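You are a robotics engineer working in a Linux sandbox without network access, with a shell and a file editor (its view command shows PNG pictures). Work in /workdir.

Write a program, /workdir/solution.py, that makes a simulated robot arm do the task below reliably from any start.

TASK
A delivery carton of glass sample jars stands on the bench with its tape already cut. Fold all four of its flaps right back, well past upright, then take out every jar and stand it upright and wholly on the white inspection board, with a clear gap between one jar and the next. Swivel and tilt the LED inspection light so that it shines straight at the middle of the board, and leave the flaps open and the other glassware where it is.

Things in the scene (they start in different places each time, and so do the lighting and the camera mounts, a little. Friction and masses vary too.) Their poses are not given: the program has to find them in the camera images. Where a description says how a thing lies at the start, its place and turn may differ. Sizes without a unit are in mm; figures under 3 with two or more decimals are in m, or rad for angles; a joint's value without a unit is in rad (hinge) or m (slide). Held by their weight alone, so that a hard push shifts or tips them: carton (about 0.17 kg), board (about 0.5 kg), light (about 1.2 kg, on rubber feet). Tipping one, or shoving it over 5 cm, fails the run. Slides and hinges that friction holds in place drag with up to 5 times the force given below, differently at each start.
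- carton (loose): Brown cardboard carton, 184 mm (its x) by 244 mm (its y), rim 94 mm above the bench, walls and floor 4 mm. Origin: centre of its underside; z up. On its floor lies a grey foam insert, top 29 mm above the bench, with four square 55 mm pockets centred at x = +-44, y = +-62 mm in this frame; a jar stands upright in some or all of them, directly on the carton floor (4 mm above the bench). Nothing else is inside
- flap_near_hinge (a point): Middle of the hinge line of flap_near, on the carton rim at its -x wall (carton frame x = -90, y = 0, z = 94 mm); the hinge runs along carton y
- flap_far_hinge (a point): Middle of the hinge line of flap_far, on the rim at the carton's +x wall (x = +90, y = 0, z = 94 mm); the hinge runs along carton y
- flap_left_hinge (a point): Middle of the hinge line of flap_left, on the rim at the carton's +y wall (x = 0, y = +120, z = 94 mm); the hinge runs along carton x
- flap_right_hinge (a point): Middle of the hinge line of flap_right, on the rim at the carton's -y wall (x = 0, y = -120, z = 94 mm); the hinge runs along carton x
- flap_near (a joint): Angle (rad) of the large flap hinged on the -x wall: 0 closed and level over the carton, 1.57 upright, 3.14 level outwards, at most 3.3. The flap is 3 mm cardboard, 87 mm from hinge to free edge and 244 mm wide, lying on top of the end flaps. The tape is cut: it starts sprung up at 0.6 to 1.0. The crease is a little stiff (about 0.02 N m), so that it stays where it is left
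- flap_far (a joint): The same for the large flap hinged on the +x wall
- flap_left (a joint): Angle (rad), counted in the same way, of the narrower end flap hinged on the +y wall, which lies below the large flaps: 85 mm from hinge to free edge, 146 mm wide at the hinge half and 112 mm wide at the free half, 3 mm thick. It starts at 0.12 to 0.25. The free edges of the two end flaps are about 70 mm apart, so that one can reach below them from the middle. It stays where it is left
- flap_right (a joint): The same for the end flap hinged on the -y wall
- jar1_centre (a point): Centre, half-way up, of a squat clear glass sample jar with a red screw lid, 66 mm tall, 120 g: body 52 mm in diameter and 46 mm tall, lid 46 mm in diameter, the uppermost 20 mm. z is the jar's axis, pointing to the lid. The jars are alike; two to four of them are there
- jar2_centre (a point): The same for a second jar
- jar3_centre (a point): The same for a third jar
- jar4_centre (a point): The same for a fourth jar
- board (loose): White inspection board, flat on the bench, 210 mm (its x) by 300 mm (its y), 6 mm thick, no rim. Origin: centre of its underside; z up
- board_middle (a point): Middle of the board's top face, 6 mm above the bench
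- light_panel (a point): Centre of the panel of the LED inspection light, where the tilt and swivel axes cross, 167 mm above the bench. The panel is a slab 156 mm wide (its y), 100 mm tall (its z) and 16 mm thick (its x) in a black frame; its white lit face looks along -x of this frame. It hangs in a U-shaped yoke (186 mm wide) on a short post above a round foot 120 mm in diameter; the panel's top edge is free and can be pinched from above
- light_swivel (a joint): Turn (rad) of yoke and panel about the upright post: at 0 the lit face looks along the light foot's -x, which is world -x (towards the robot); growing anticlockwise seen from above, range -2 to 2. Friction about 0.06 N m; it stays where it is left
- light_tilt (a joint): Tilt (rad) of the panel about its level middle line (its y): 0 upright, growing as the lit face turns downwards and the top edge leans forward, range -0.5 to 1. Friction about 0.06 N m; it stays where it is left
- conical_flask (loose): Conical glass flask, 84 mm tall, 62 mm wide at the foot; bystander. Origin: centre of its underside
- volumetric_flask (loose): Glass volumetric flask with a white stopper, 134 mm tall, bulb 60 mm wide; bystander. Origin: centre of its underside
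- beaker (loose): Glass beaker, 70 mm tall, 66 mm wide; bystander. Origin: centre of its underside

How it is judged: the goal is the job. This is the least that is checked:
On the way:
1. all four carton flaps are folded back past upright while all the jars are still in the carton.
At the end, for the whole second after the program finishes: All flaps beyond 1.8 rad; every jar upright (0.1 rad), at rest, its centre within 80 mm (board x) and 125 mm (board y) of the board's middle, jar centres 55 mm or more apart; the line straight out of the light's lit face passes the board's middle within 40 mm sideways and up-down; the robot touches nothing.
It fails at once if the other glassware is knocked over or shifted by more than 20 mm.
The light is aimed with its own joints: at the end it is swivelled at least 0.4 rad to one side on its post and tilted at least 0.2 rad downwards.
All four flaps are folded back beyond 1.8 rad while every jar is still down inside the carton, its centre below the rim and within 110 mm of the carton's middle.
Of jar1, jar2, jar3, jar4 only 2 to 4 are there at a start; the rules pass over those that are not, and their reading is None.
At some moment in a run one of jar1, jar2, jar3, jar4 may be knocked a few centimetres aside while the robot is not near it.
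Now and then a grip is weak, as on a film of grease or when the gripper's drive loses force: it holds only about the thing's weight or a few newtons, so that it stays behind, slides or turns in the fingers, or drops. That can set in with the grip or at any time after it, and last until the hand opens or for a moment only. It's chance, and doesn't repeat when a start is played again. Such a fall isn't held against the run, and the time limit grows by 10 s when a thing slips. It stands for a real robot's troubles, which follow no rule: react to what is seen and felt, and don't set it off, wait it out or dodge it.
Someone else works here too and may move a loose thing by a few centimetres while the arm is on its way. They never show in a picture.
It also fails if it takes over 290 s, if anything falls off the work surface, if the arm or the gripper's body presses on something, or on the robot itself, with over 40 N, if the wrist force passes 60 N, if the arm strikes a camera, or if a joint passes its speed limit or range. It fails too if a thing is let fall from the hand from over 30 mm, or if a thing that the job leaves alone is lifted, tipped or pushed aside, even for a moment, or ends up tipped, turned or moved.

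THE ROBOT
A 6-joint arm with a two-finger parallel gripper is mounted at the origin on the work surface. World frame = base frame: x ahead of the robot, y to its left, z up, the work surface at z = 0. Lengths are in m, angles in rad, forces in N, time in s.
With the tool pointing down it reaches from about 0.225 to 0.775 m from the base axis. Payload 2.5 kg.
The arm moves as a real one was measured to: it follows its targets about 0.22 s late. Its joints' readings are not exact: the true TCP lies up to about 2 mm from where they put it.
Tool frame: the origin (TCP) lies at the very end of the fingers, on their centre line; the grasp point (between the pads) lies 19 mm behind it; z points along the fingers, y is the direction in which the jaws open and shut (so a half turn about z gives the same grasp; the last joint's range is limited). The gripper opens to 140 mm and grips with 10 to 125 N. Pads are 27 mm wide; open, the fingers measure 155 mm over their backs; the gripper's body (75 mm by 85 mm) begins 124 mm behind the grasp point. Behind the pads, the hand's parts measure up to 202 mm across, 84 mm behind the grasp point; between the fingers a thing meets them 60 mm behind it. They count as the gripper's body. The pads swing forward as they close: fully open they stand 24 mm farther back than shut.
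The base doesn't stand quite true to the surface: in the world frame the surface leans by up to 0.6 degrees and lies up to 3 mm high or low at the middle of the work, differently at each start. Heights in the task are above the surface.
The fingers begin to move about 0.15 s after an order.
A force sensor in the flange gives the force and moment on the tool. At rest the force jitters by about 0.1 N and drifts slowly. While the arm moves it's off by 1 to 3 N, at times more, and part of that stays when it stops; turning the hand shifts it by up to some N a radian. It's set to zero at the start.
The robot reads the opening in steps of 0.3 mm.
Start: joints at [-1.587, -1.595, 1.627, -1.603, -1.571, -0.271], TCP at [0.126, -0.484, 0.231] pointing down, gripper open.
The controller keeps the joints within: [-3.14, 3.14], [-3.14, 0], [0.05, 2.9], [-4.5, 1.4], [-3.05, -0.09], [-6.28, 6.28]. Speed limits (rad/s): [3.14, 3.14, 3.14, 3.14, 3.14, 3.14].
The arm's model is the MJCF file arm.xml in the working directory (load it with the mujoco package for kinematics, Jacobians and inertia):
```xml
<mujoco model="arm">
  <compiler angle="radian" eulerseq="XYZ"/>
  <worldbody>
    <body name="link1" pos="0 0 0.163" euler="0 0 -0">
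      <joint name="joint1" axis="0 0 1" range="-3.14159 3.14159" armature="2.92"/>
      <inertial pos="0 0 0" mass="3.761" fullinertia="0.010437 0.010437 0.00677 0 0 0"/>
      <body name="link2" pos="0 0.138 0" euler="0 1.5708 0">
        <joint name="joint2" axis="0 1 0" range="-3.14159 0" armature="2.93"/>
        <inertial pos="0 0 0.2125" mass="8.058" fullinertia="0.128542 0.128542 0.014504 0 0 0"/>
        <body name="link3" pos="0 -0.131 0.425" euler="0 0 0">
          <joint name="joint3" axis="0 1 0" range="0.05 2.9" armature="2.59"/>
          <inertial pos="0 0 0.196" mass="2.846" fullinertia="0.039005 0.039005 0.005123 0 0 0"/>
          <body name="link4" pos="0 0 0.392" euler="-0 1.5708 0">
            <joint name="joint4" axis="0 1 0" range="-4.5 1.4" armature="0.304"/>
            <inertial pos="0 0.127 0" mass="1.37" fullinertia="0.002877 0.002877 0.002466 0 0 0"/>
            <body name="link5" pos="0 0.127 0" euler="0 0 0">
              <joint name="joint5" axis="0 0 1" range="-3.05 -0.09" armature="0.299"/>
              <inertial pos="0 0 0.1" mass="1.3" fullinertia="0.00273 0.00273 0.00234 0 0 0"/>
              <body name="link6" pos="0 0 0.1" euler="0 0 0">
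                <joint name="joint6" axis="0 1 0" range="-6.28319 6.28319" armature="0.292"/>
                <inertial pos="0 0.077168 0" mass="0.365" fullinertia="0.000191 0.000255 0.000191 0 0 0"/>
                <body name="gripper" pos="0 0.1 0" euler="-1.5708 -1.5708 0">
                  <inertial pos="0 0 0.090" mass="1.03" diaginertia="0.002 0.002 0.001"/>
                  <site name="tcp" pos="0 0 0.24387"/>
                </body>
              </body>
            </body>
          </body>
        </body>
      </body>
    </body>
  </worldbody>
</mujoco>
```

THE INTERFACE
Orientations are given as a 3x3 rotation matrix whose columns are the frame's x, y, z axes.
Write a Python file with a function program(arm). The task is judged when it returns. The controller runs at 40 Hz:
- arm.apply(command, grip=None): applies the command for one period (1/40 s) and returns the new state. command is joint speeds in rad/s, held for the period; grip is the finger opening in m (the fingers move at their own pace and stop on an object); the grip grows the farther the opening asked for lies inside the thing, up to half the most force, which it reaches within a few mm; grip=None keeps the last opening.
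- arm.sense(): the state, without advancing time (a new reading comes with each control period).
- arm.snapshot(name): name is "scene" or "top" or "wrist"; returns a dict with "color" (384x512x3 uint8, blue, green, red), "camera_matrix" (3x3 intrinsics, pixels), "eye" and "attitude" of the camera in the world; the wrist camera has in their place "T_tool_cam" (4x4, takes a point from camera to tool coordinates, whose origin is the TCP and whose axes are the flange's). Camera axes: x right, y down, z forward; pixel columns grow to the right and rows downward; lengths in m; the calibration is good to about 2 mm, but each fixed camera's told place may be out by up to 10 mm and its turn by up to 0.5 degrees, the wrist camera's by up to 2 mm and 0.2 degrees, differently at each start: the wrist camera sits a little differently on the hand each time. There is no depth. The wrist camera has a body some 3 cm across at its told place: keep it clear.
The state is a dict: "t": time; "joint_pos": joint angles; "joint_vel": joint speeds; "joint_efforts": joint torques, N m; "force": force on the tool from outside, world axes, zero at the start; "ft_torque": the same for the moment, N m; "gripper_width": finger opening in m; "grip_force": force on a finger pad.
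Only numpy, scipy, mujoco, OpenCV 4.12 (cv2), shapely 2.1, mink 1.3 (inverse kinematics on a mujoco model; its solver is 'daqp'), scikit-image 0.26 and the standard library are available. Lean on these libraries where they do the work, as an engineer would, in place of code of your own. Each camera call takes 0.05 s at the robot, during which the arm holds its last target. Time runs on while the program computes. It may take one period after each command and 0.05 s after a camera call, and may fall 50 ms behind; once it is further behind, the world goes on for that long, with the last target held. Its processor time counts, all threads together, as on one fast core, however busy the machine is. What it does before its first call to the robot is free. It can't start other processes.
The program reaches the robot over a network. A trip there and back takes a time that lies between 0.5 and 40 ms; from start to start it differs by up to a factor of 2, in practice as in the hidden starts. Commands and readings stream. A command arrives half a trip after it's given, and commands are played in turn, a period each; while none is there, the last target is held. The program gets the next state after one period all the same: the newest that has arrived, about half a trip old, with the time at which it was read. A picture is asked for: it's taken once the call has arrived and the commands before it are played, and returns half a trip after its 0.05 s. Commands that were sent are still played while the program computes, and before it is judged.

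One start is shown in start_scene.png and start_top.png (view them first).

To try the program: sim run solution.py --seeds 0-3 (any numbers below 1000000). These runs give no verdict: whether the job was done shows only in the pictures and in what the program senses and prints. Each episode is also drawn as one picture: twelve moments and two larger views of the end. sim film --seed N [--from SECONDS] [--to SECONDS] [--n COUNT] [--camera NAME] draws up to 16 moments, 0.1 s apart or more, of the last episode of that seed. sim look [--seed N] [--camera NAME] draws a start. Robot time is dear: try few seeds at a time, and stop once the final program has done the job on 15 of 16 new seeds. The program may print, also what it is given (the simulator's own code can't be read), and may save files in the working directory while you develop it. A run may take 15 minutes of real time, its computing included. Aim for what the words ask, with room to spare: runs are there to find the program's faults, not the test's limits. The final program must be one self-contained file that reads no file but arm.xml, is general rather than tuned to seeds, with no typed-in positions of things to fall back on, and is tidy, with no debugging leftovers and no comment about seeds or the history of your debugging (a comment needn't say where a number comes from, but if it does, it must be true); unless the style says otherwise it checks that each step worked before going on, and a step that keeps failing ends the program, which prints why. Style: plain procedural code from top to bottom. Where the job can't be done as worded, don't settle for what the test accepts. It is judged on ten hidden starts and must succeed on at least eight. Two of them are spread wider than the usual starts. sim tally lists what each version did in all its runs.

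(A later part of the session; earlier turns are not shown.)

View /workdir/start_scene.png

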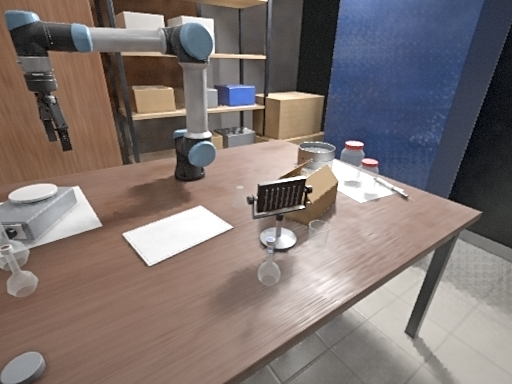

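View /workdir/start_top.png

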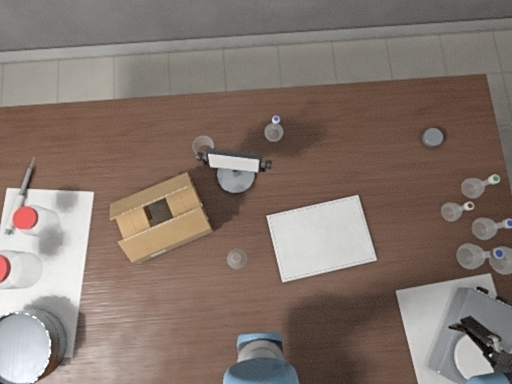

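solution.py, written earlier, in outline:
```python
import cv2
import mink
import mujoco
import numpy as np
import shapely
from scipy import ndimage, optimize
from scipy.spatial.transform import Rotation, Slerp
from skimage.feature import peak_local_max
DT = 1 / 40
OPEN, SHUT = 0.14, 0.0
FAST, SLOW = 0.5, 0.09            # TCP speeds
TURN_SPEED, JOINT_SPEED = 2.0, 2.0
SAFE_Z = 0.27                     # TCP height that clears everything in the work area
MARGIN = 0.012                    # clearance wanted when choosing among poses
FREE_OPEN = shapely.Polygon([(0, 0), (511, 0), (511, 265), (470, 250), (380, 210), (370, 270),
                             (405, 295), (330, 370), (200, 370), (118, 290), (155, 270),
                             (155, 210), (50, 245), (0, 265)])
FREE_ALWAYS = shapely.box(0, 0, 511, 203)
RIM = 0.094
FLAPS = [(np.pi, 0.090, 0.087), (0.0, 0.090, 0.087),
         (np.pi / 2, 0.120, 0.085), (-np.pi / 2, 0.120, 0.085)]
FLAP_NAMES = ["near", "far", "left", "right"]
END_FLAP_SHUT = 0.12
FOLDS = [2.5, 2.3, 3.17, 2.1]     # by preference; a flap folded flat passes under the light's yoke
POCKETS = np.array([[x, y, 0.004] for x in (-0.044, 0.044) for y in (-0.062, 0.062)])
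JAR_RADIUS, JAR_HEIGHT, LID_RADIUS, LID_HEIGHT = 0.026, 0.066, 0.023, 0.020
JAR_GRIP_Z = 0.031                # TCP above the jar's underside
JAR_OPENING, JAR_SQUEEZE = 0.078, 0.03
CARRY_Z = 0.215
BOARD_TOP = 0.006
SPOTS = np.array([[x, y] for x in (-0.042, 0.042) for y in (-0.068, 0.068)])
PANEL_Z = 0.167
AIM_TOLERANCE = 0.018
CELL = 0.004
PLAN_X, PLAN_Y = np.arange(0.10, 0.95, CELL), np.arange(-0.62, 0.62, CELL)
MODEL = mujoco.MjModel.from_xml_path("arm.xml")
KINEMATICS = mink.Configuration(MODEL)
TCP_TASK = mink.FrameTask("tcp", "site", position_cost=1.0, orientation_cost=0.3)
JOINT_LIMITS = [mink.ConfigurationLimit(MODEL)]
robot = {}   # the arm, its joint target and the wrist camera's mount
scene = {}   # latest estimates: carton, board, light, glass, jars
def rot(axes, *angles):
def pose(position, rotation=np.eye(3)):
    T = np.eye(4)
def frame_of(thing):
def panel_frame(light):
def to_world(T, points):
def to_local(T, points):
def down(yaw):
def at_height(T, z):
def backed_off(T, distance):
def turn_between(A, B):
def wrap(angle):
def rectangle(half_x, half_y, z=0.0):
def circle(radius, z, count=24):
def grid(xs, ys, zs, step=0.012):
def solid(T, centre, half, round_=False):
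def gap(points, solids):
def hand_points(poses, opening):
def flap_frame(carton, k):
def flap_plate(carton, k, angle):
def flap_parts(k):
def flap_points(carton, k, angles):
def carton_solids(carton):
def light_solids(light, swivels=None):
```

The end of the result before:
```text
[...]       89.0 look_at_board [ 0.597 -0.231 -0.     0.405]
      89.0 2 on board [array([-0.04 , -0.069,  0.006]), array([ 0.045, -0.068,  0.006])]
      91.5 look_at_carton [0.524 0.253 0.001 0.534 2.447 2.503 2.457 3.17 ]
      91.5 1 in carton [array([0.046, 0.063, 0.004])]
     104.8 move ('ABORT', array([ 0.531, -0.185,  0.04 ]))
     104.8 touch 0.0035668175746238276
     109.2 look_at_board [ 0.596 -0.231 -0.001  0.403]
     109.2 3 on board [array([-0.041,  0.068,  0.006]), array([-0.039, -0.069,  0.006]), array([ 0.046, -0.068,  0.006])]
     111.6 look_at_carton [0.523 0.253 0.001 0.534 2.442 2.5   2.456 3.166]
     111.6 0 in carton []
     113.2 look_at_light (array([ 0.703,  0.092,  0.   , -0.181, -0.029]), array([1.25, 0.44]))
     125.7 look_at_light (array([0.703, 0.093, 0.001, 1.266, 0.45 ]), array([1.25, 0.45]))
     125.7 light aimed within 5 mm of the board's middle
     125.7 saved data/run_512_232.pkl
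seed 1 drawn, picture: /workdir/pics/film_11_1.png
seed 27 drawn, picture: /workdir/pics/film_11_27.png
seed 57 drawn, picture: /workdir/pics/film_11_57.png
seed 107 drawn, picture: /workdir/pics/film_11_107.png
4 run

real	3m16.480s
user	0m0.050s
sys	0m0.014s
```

```bash
cd /workdir; cat > dev/log.py <<'EOF'
import pickle,numpy as np,sys
sys.path.insert(0,'.')
from solution import *
np.set_printoptions(precision=1,suppress=True,linewidth=200)
S=pickle.load(open(sys.argv[1],'rb'))['steps']
a,b,k=map(float,sys.argv[2:5]);R=S[(S[:,0]>a)&(S[:,0]<b)]
for r in R[::int(k)]: print(f'{r[0]:.2f}',forward(r[1:7])[:3,3]*1000,round(forward(r[7:13])[2,3]*1000,1),r[13:16]-R[0,13:16],round(r[19]*1000,1),round(r[20],1))
print()
EOF
python dev/log.py data/run_544_-259.pkl 64.2 65.6 2; python dev/log.py data/run_512_232.pkl 63.2 64.4 2;python dev/log.py data/run_536_-115.pkl 55.5 58 4; python dev/log.py data/run_536_-115.pkl 21.5 25.3 4
python - <<'EOF'
import sys;sys.path.insert(0,'.')
import pickle
from solution import *
np.set_printoptions(precision=3,suppress=True,linewidth=200)
L=pickle.load(open('data/run_552_180.pkl','rb'));V=L['views'];scene.update(L['scene']);print(scene['bench_hue']);out=[]
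for v in V:
    if v['who']=='carton_has_moved' or 44<v['t']<45:
        m=carton_misfit(v);c=v['scene']['carton'];n,e=fit_carton(m,c,[0,1,3]);print(v['t'],m(c),e,n-c)
        im=v['image'].copy()
        for k in range(4):cv2.polylines(im,[(project(v,to_world(flap_plate(c,k,c[4+k]),flap_outline(k)))*16).astype(np.int32)],True,(0,255,0),1,cv2.LINE_AA,4)
        out.append(np.vstack([im,im*cardboard(v['image'],scene['bench_hue'])[...,None]]))
cv2.imwrite('m.png',np.hstack(out[:4]))
EOF
```

View /workdir/m.png

```text
64.22 [657.3 382.7  47.9] 47.1 [0. 0. 0.] 47.2 62.1
64.28 [657.3 382.7  47.6] 47.1 [-0.2  0.1  0.1] 47.2 62.1
64.33 [657.3 382.7  47.3] 47.1 [-0.2 -0.1  0.2] 47.2 62.1
64.38 [657.3 382.7  47.2] 47.1 [-0.2  0.   0.3] 47.2 62.1
64.42 [657.3 382.7  47.1] 47.1 [-0.2  0.1  0.8] 47.2 62.1
64.47 [657.3 382.7  47. ] 47.1 [ 0.  -0.1  0.6] 47.2 62.1
64.53 [657.3 382.7  47. ] 47.1 [ 0.1 -0.1  0.9] 47.2 62.1
64.58 [657.3 382.7  47. ] 46.8 [-0.  -0.3  0.6] 47.2 62.1
64.62 [657.3 382.7  46.9] 46.2 [-0.  -0.   0.6] 47.2 62.1
64.67 [657.3 382.7  46.8] 45.6 [0.1 0.2 0.5] 47.2 62.1
64.72 [657.3 382.7  46.6] 45.0 [0.4 0.4 0.6] 47.2 62.1
64.78 [657.3 382.7  46.2] 44.4 [0.  0.1 0.4] 47.2 62.1
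64.83 [657.3 382.7  45.8] 43.8 [0.6 1.  0.8] 47.2 62.1
64.88 [657.3 382.7  45.3] 43.2 [0.7 0.7 0.5] 47.2 62.1
64.92 [657.5 382.8  45.1] 45.2 [-0.5  0.2  6.6] 47.2 62.6
64.97 [657.7 382.9  45.1] 45.2 [-0.3  0.6  8.2] 47.2 62.8
65.03 [657.7 382.9  45.1] 45.2 [-0.2  0.5  6.2] 47.2 62.6
65.08 [657.7 382.9  45.2] 45.2 [0.5 0.7 4.4] 47.2 62.5
65.12 [657.6 382.9  45.2] 45.2 [0.6 1.2 3.2] 47.2 62.4
65.17 [657.6 382.8  45.2] 45.2 [0.8 1.2 2.8] 47.2 62.3
65.22 [657.6 382.8  45.2] 45.2 [1.  1.2 2.5] 47.2 62.3
65.28 [657.5 382.8  45.2] 45.2 [0.7 0.9 2.2] 47.2 62.3
65.33 [657.5 382.8  45.2] 45.2 [1.  1.2 2.3] 47.2 62.3
65.38 [657.4 382.7  45.1] 45.2 [ 0.5  0.7 -0.3] 51.7 3.4
65.42 [657.4 382.7  45.1] 45.2 [0.4 1.  1.4] 55.6 0.0
65.47 [657.4 382.7  45.1] 45.2 [0.1 1.2 1.3] 59.6 0.0
65.53 [657.4 382.7  45.1] 45.2 [0.3 0.9 1.5] 70.0 0.0
65.58 [657.4 382.7  45.1] 45.2 [0.1 1.2 1.3] 77.6 0.0

63.22 [ 584.5 -309.3   48.7] 48.1 [0. 0. 0.] 46.6 66.7
63.27 [ 584.5 -309.3   48.5] 48.1 [0.  0.  0.3] 46.6 66.7
63.32 [ 584.5 -309.3   48.3] 48.1 [-0.2 -0.4  0.1] 46.6 66.7
63.37 [ 584.5 -309.3   48.2] 48.1 [-0.2 -0.2  0.1] 46.6 66.7
63.42 [ 584.5 -309.3   48.1] 48.1 [-0.2  0.5  0.4] 46.6 66.7
63.47 [ 584.5 -309.3   48.1] 48.1 [-0.4  0.   0.4] 46.6 66.7
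63.52 [ 584.5 -309.3   48. ] 48.0 [-0.6  0.1  0.3] 46.6 66.7
63.57 [ 584.5 -309.3   48. ] 47.5 [-0.4 -0.1  0.5] 46.6 66.7
63.62 [ 584.5 -309.3   48. ] 46.9 [-0.2  0.2  0.2] 46.6 66.7
63.67 [ 584.5 -309.3   47.8] 46.3 [-0.5 -0.2  0.5] 46.6 66.7
63.72 [ 584.5 -309.3   47.5] 45.7 [-0.4  0.4  0.1] 46.6 66.7
63.77 [ 584.5 -309.3   47.1] 45.1 [-0.2  0.6  0.3] 46.6 66.7
63.82 [ 584.7 -309.4   46.9] 46.9 [-1.2  1.   6.5] 46.6 67.2
63.87 [ 584.9 -309.6   46.9] 46.9 [-1.2  1.1  8.7] 46.6 67.4
63.92 [ 584.9 -309.6   46.9] 46.9 [-1.   0.3  6.1] 46.6 67.2
63.97 [ 584.8 -309.6   46.9] 46.9 [-0.3 -0.5  4. ] 46.6 67.0
64.02 [ 584.8 -309.5   47. ] 46.9 [-0.3 -0.2  3.3] 46.6 67.0
64.07 [ 584.7 -309.5   47. ] 46.9 [-0.2 -0.2  2.8] 46.6 66.9
64.12 [ 584.7 -309.4   47. ] 46.9 [-0.5 -0.3  2.2] 46.6 66.9
64.17 [ 584.7 -309.4   47. ] 46.9 [-0.2 -0.3  2.2] 46.6 66.9
64.22 [ 584.6 -309.4   47. ] 46.9 [-0.3 -0.2  2. ] 46.6 66.8
64.27 [ 584.5 -309.3   46.9] 46.9 [-0.5  0.1  0.3] 51.7 3.4
64.32 [ 584.5 -309.3   46.9] 46.9 [-0.2 -0.1  1.9] 55.6 0.0
64.37 [ 584.6 -309.3   46.9] 46.9 [-0.1 -0.2  1.9] 59.6 0.0

55.52 [ 513.2 -160.6   51. ] 37.7 [0. 0. 0.] 77.9 0.0
55.62 [ 513.1 -160.6   44.5] 36.9 [-0.4  1.3  0.1] 77.9 0.0
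55.72 [ 513.1 -160.5   40.3] 36.9 [-0.9  0.9 -0.2] 77.9 0.0
55.82 [ 513.1 -160.5   38.3] 36.9 [-1.5  0.8  0.6] 77.9 0.0
55.92 [ 513.1 -160.5   37.4] 36.9 [-1.1  0.5  0.9] 77.9 0.0
56.02 [ 513.1 -160.5   37.1] 36.9 [-1.4  0.9  0.7] 77.9 0.0
56.12 [ 513.1 -160.5   36.9] 36.9 [-1.4  0.9  0.9] 77.9 0.0
56.22 [ 513.1 -160.5   36.9] 36.9 [-0.9  0.6  0.7] 62.0 0.0
56.32 [ 513.1 -160.5   36.9] 36.9 [-1.6  1.6  3.1] 51.7 3.6
56.42 [ 513.3 -160.5   37.4] 36.9 [-5.   3.6 11.3] 48.0 61.1
56.52 [ 513.3 -160.5   37.5] 36.9 [-4.6  3.4 11.7] 48.0 61.2
56.67 [ 513.3 -160.5   37.4] 36.9 [-4.7  3.5 11.8] 48.0 61.2
56.77 [ 513.3 -160.5   37.5] 39.5 [-4.2  3.3 10.3] 48.0 61.2
56.87 [ 513.  -160.4   38. ] 48.1 [-0.7  0.6 -2.1] 48.0 62.1
56.97 [ 512.9 -160.4   42. ] 57.1 [-0.4  1.5 -1.9] 48.0 62.1
57.07 [ 513.  -160.5   48.8] 65.1 [-0.4  1.3 -2.7] 48.0 62.1
57.17 [ 513.5 -160.6   54.6] 48.8 [-0.6  2.  -0.2] 48.0 62.1
57.27 [ 513.1 -160.5   52.4] 48.8 [-0.2  1.3 -1.4] 48.0 62.1
57.37 [ 513.  -160.4   50.4] 48.8 [-0.7  0.8 -1.5] 48.0 62.1
57.47 [ 512.9 -160.4   49.4] 48.8 [-1.1  0.7 -0.9] 48.0 62.1
57.57 [ 512.9 -160.4   48.9] 48.8 [-1.   1.4 -1.2] 48.0 62.1
57.72 [ 512.9 -160.4   48.7] 49.3 [-0.6  1.1 -1.3] 48.0 62.1
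57.82 [ 512.9 -160.4   48.9] 56.1 [-1.3  1.  -1.4] 48.0 62.1
57.92 [ 512.8 -160.4   51.7] 74.2 [-0.9  0.8 -2.3] 48.0 62.1

21.52 [ 549.7 -108.9  145.3] 141.0 [0. 0. 0.] 0.0 0.0
21.62 [ 549.7 -108.9  142.8] 141.0 [-0.1 -0.4 -0.1] 0.0 0.0
21.72 [ 549.7 -108.9  141.7] 141.0 [0.3 0.1 0. ] 0.0 0.0
21.82 [ 549.7 -108.9  141.3] 141.0 [ 0.1  0.1 -0.3] 0.0 0.0
21.92 [ 549.7 -108.9  141.1] 141.0 [ 0.2 -0.2 -0.4] 0.0 0.0
22.02 [ 550.2 -108.8  141.1] 141.1 [-0.7 -0.4 -0.4] 0.0 0.0
22.12 [ 553.3 -108.7  141.1] 142.2 [-1.2 -0.3  0.3] 0.0 0.0
22.22 [ 558.6 -108.4  141.6] 147.0 [-0.3 -0.2 -0.2] 0.0 0.0
22.32 [ 564.5 -108.1  143.8] 151.9 [-1.4 -0.7  0.3] -0.0 0.7
22.42 [ 570.8 -107.8  147.4] 156.3 [-2.  -1.3 -0.2] -0.0 0.9
22.52 [ 577.3 -107.5  151.6] 160.0 [-2.3 -0.8 -0.9] -0.0 0.7
22.62 [ 584.  -107.1  155.6] 163.1 [-1.7 -0.6 -1.1] -0.0 0.4
22.72 [ 591.1 -106.7  159.3] 165.3 [-1.9 -0.5 -0.7] -0.0 0.5
22.82 [ 598.4 -106.3  162.1] 167.2 [-2.1 -0.9 -1.2] -0.0 0.5
22.92 [ 605.9 -105.8  164.3] 168.6 [-1.4 -1.1 -1.7] -0.0 0.5
23.02 [ 613.7 -105.4  166.2] 168.9 [-1.1 -0.1 -2.8] -0.0 0.6
23.12 [ 621.5 -104.9  167.3] 168.3 [-1.9 -0.4 -1.1] -0.0 0.7
23.22 [ 629.5 -104.5  167.7] 166.8 [-0.9  0.2 -1.1] -0.0 0.6
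23.32 [ 637.5 -104.1  167.2] 164.5 [-2.7 -0.8  0.7] -0.0 0.7
23.42 [ 645.5 -103.8  166. ] 161.3 [-0.4 -0.9  1.2] -0.0 0.7
23.52 [ 653.1 -103.4  163.8] 157.3 [-0.8 -0.5  0.8] -0.0 0.7
23.62 [ 660.5 -103.   160.7] 152.7 [-0.3 -0.7  1.1] -0.0 0.7
23.72 [ 667.5 -102.7  156.9] 147.3 [-0.5 -0.1  0.8] -0.0 0.7
23.82 [ 674.1 -102.4  152.4] 141.4 [0.8 0.5 0.8] 0.0 0.7
23.92 [ 679.9 -102.   147.1] 135.0 [ 0.4 -1.2  1.3] 0.0 0.7
24.02 [ 685.  -101.7  141.3] 128.0 [ 0.2 -0.3  0.2] 0.0 0.7
24.12 [ 689.5 -101.3  135.2] 120.7 [ 0.9 -0.2  1. ] 0.0 0.7
24.22 [ 693.4 -101.1  128.6] 113.1 [1.4 0.2 1. ] 0.0 0.7
24.32 [ 696.6 -100.9  121.4] 105.2 [2.4 0.2 2.3] -0.0 0.9
24.42 [ 699.  -100.8  114.1] 98.6 [1.2 0.6 1.5] -0.0 1.1
24.52 [ 700.5 -100.7  106.7] 97.6 [ 2.4 -0.8  0. ] -0.0 0.9
24.62 [ 701.1 -100.6  101.8] 97.6 [ 0.3 -0.5  0.8] -0.0 0.9
24.72 [ 701.3 -100.6   99.3] 97.6 [-0.4 -0.8  0.5] 0.0 0.8
24.82 [ 701.5 -100.5   98.4] 97.6 [-0.7 -0.5  1.2] 0.0 0.8
24.92 [ 701.5 -100.5   97.9] 97.6 [-1.1 -0.2  1. ] 0.0 0.8
25.02 [ 701.5 -100.5   97.9] 102.9 [0.2 0.  1.2] 0.0 0.8
25.12 [ 700.2 -100.5   99.6] 119.6 [ 1.3  0.4 -1.4] 0.0 0.0
25.22 [ 695.8 -100.8  107.7] 136.2 [ 0.7  0.4 -2. ] 0.0 0.0

13.754593
25.6083 0.03371105299195303 0.010300862737032962 [-0.002  0.002  0.    -0.001  0.     0.     0.     0.   ]
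35.8917 0.01754383773942734 0.014924596494183333 [0.001 0.    0.    0.003 0.    0.    0.    0.   ]
44.0333 0.019191513000946275 0.017205090980534795 [-0.001  0.001  0.    -0.001  0.     0.     0.     0.   ]
46.9083 0.05046804525034404 0.024943105547829858 [ 0.003 -0.005  0.     0.03   0.     0.     0.     0.   ]
52.8333 0.051162878684901415 0.02519038334647474 [ 0.004 -0.005  0.     0.029  0.     0.     0.     0.   ]
58.7083 0.04956993197934279 0.025114691671573715 [ 0.003 -0.005  0.     0.026  0.     0.     0.     0.   ]
64.6167 0.050418277790140534 0.025100954778874456 [ 0.003 -0.005  0.     0.031  0.     0.     0.     0.   ]
70.375 0.05206529866558623 0.04091479448901837 [ 0.006 -0.001  0.    -0.033  0.     0.     0.     0.   ]
```

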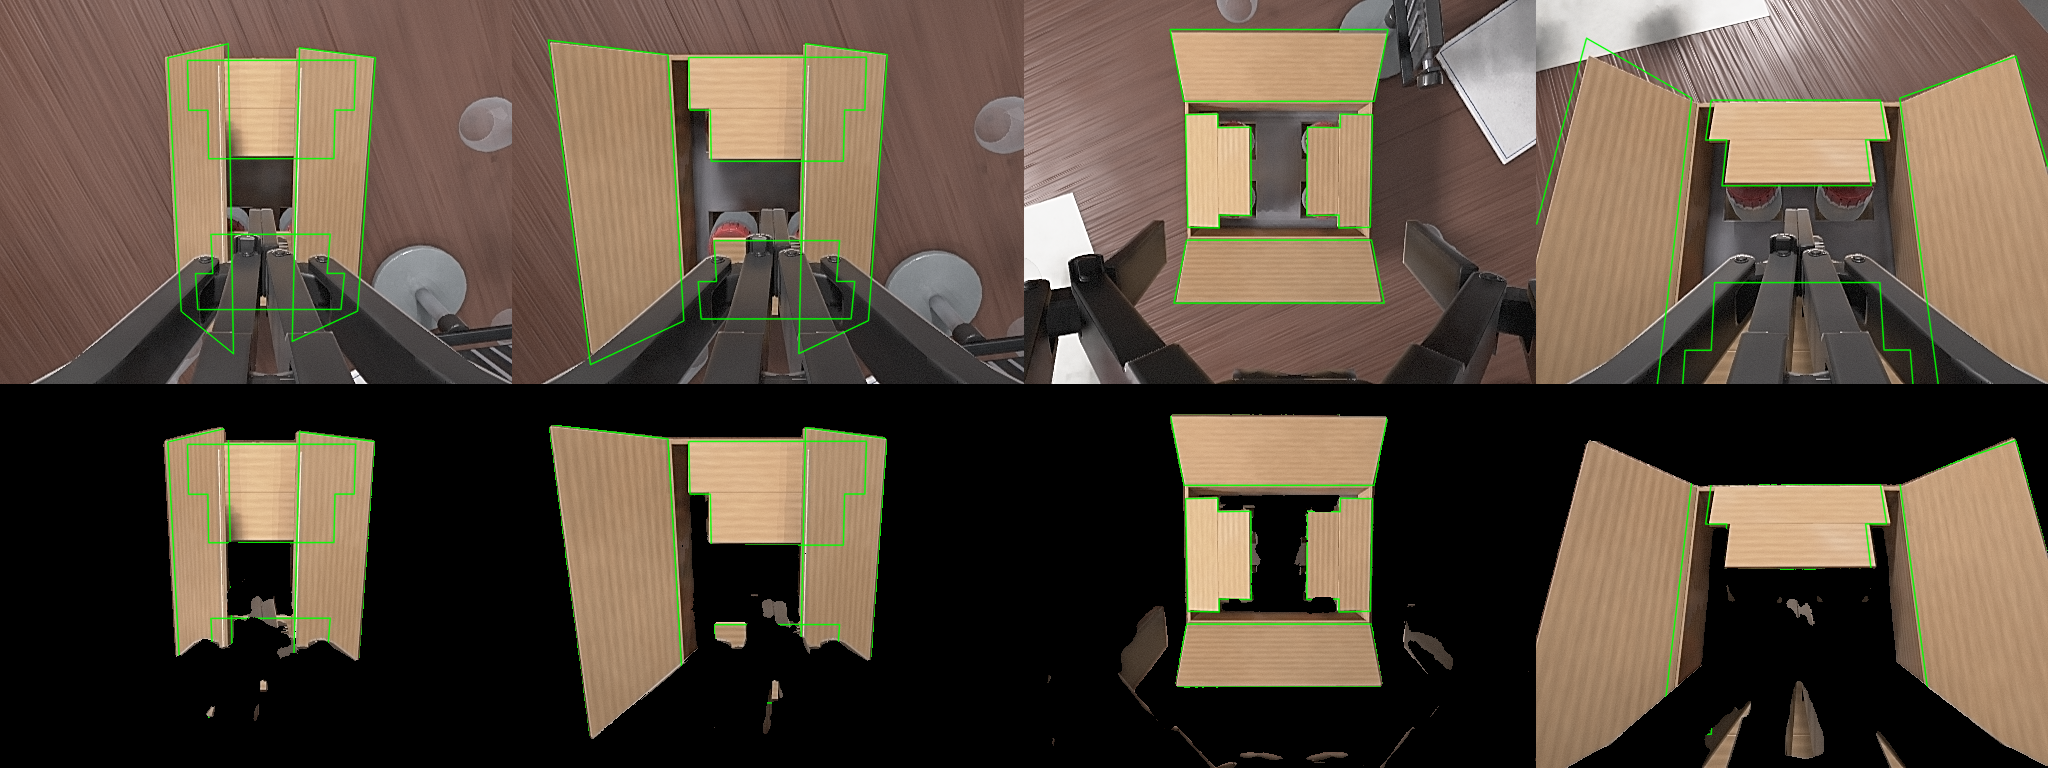

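```bash
cd /workdir; cat > dev/t.py <<'EOF'
import sys;sys.path.insert(0,'.')
import pickle
from solution import *
np.set_printoptions(precision=1,suppress=True,linewidth=200)
out=[]
for f in['520_296','544_-259','536_-115','512_232']:
    L=pickle.load(open(f'data/run_{f}.pkl','rb'));V=L['views'];scene.update(L['scene']);print(f)
    for v in V:
        if v['who'] in('pick_jar','place_jar') and v['width']<.06:
            b=min(red_blobs(v),key=lambda b:b.centroid.distance(shapely.Point(262,240)))
            print(round(v['t'],1),v['who'],np.array(b.bounds),round(b.area),round(v['width']*1e3,1));out.append(cv2.resize(v['image'][165:305,195:335],None,fx=2,fy=2))
out+=[out[0]*0]*(-len(out)%6)
cv2.imwrite('m.png',np.vstack([np.hstack(out[r:r+6]) for r in range(0,len(out),6)]))
EOF
python dev/t.py
```

View /workdir/m.png

```text
520_296
54.2 pick_jar [213. 201. 304. 285.] 5720 48.0
55.1 pick_jar [213. 201. 305. 282.] 5665 47.7
59.9 place_jar [213. 206. 304. 284.] 5508 47.7
74.7 pick_jar [213. 202. 304. 284.] 5600 47.7
75.7 pick_jar [213. 201. 304. 281.] 5537 47.7
80.1 place_jar [213. 206. 304. 282.] 5244 47.7
94.9 pick_jar [213. 201. 305. 283.] 5584 47.7
95.9 pick_jar [213. 202. 304. 283.] 5581 47.7
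100.1 place_jar [212. 207. 304. 285.] 5564 47.7
544_-259
55.9 pick_jar [210. 201. 299. 282.] 5470 47.2
56.9 pick_jar [209. 201. 299. 279.] 5354 47.2
61.6 place_jar [219. 203. 300. 282.] 4844 47.2
75.8 pick_jar [211. 202. 299. 282.] 5369 47.4
76.8 pick_jar [211. 202. 299. 282.] 5291 47.2
81.5 place_jar [220. 203. 310. 283.] 5510 47.2
536_-115
56.6 pick_jar [214. 201. 306. 286.] 5776 48.0
57.6 pick_jar [214. 201. 306. 286.] 5653 48.0
62.0 place_jar [224. 203. 306. 284.] 5023 48.0
76.7 pick_jar [213. 201. 305. 286.] 5825 48.0
77.7 pick_jar [213. 201. 305. 283.] 5567 48.0
81.4 place_jar [214. 204. 305. 284.] 5544 48.0
512_232
55.6 pick_jar [212. 205. 320. 286.] 6424 48.0
56.6 pick_jar [214. 202. 314. 280.] 5622 46.6
60.6 place_jar [214. 206. 302. 280.] 5065 46.6
74.7 pick_jar [213. 206. 316. 284.] 5963 48.0
75.7 pick_jar [213. 202. 316. 284.] 6028 47.7
80.4 place_jar [213. 210. 303. 283.] 4928 47.7
95.4 pick_jar [212. 205. 320. 285.] 6212 48.0
96.3 pick_jar [213. 203. 316. 285.] 6139 47.7
100.7 place_jar [213. 209. 303. 285.] 5466 47.7
```

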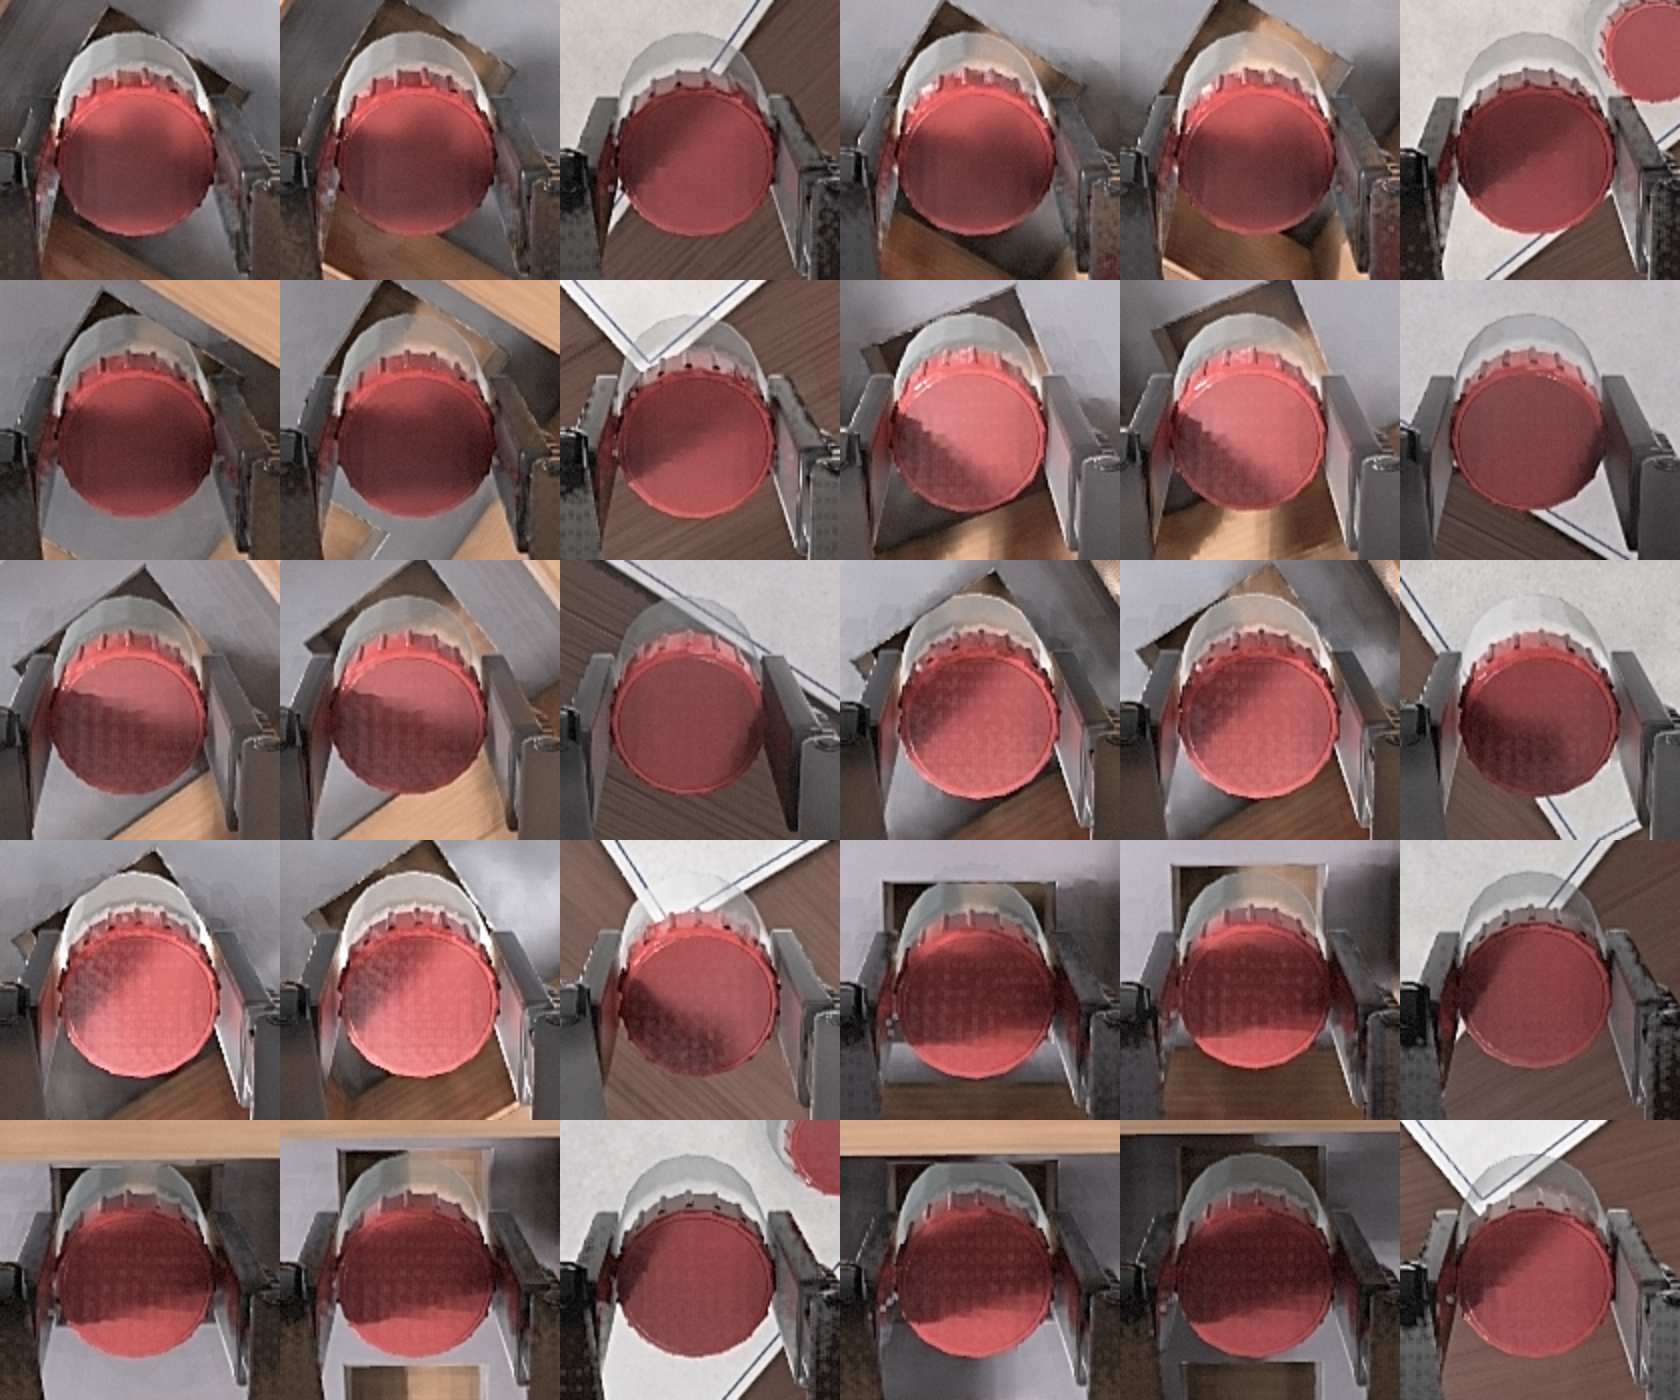

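```bash
cd /workdir; cat > dev/t.py <<'EOF'
import sys;sys.path.insert(0,'.')
import pickle,solution as s
from solution import *
np.set_printoptions(precision=4,suppress=True,linewidth=200)
G=np.zeros(3)
def fp(carton,k,angle): return flap_frame(carton,k)@pose([0,0,G[1] if k<2 else 0],rot("y",angle-np.pi))@pose([0,0,-G[0] if k<2 else 0])
s.flap_plate=fp
for f in['520_296','544_-259','536_-115','512_232','552_180']:
    L=pickle.load(open(f'data/run_{f}.pkl','rb'));V=L['views'];scene.update(L['scene']);print(f,scene['light'][2],scene['board'][2])
    i=[j for j,v in enumerate(V) if v['who']=='carton_has_moved']
    for j in (i[0],i[2],i[-1]):
        ms=[carton_misfit(V[j-1]),carton_misfit(V[j])];c=V[j]['scene']['carton'];r=[]
        for g in [(0,0),(.003,0),(.005,0),(.002,.003)]:
            G[:2]=g;n=c
            for _ in range(2): n,e=fit_carton(lambda c:ms[0](c)+ms[1](c),n,[0,1,2,3,4,5]+[6]*int(c[6]>2))
            n1,e1=fit_carton(ms[0],n,[0,1,2,3,4,5]+[6]*int(c[6]>2))
            r.append(f'{g} z={n[2]*1e3:.1f}/{n1[2]*1e3:.1f} e={e:.4f} a={n[4:6].round(2)}')
        print('  ',' | '.join(r))
EOF
python dev/t.py
```

```text
520_296 0.0021862774673393455 7.616065415291489e-05
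   (0, 0) z=7.2/7.2 e=0.0173 a=[0.84 0.73] | (0.003, 0) z=4.9/4.6 e=0.0173 a=[0.81 0.7 ] | (0.005, 0) z=-0.8/0.2 e=0.0278 a=[0.79 0.69] | (0.002, 0.003) z=4.9/5.0 e=0.0170 a=[0.81 0.7 ]
   (0, 0) z=5.1/5.2 e=0.0196 a=[2.53 2.47] | (0.003, 0) z=5.3/5.6 e=0.0199 a=[2.49 2.42] | (0.005, 0) z=5.3/5.7 e=0.0253 a=[2.46 2.39] | (0.002, 0.003) z=2.9/3.1 e=0.0255 a=[2.52 2.44]
   (0, 0) z=5.1/5.4 e=0.0249 a=[2.48 2.5 ] | (0.003, 0) z=5.0/5.5 e=0.0281 a=[2.44 2.45] | (0.005, 0) z=4.9/6.4 e=0.0343 a=[2.42 2.43] | (0.002, 0.003) z=3.0/3.6 e=0.0355 a=[2.46 2.47]
544_-259 -0.00032923885981588443 -0.0020955524025209416
   (0, 0) z=5.3/7.7 e=0.0392 a=[0.81 0.71] | (0.003, 0) z=3.4/5.6 e=0.0387 a=[0.79 0.67] | (0.005, 0) z=-0.8/1.0 e=0.0401 a=[0.78 0.65] | (0.002, 0.003) z=2.6/5.2 e=0.0399 a=[0.78 0.68]
   (0, 0) z=2.0/6.5 e=0.0246 a=[2.43 2.53] | (0.003, 0) z=2.1/7.0 e=0.0263 a=[2.37 2.48] | (0.005, 0) z=2.0/5.5 e=0.0332 a=[2.36 2.45] | (0.002, 0.003) z=-0.7/3.3 e=0.0311 a=[2.42 2.5 ]
   (0, 0) z=2.6/6.0 e=0.0313 a=[2.44 2.48] | (0.003, 0) z=3.1/5.3 e=0.0352 a=[2.4  2.43] | (0.005, 0) z=2.6/5.6 e=0.0422 a=[2.38 2.41] | (0.002, 0.003) z=0.5/4.6 e=0.0397 a=[2.41 2.44]
536_-115 0.004733200650888113 0.00026259232000313995
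   (0, 0) z=2.9/2.1 e=0.0309 a=[0.78 0.85] | (0.003, 0) z=0.2/-0.1 e=0.0318 a=[0.75 0.82] | (0.005, 0) z=-6.7/-4.9 e=0.0402 a=[0.74 0.81] | (0.002, 0.003) z=0.7/-0.5 e=0.0298 a=[0.76 0.82]
   (0, 0) z=3.3/0.6 e=0.0254 a=[2.48 3.19] | (0.003, 0) z=4.9/1.8 e=0.0261 a=[2.46 3.19] | (0.005, 0) z=5.2/1.8 e=0.0299 a=[2.45 3.18] | (0.002, 0.003) z=2.4/-0.3 e=0.0327 a=[2.49 3.22]
   (0, 0) z=2.6/0.1 e=0.0355 a=[2.44 3.23] | (0.003, 0) z=2.4/-0.3 e=0.0363 a=[2.37 3.19] | (0.005, 0) z=3.2/-0.2 e=0.0409 a=[2.36 3.17] | (0.002, 0.003) z=1.5/-1.6 e=0.0404 a=[2.46 3.25]
512_232 0.0014928344314890177 -0.000527849554678808
   (0, 0) z=1.7/1.2 e=0.0323 a=[0.72 0.79] | (0.003, 0) z=0.2/-0.4 e=0.0328 a=[0.69 0.75] | (0.005, 0) z=-5.3/-3.8 e=0.0416 a=[0.68 0.74] | (0.002, 0.003) z=-0.4/-0.6 e=0.0317 a=[0.69 0.76]
   (0, 0) z=0.6/0.2 e=0.0161 a=[2.44 2.49] | (0.003, 0) z=0.8/0.8 e=0.0181 a=[2.39 2.46] | (0.005, 0) z=0.8/0.6 e=0.0252 a=[2.37 2.43] | (0.002, 0.003) z=-2.2/-1.3 e=0.0255 a=[2.41 2.47]
   (0, 0) z=0.1/0.4 e=0.0349 a=[2.4  2.59] | (0.003, 0) z=0.2/1.2 e=0.0386 a=[2.36 2.55] | (0.005, 0) z=-0.0/0.9 e=0.0448 a=[2.33 2.54] | (0.002, 0.003) z=-2.1/-1.1 e=0.0433 a=[2.39 2.52]
552_180 0.0025717911840888548 -0.0013931643445891449
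   (0, 0) z=8.6/9.0 e=0.0335 a=[0.87 0.6 ] | (0.003, 0) z=7.0/6.8 e=0.0351 a=[0.84 0.56] | (0.005, 0) z=2.0/2.4 e=0.0419 a=[0.83 0.54] | (0.002, 0.003) z=6.9/7.4 e=0.0349 a=[0.84 0.56]
   (0, 0) z=5.3/7.0 e=0.0189 a=[2.41 2.43] | (0.003, 0) z=5.4/7.4 e=0.0221 a=[2.36 2.4 ] | (0.005, 0) z=5.3/7.6 e=0.0315 a=[2.34 2.37] | (0.002, 0.003) z=2.4/5.9 e=0.0287 a=[2.38 2.42]
   (0, 0) z=5.8/7.3 e=0.0357 a=[2.38 2.41] | (0.003, 0) z=4.4/8.3 e=0.0422 a=[2.31 2.44] | (0.005, 0) z=4.7/7.3 e=0.0517 a=[2.3  2.41] | (0.002, 0.003) z=1.9/6.1 e=0.0484 a=[2.33 2.44]
```

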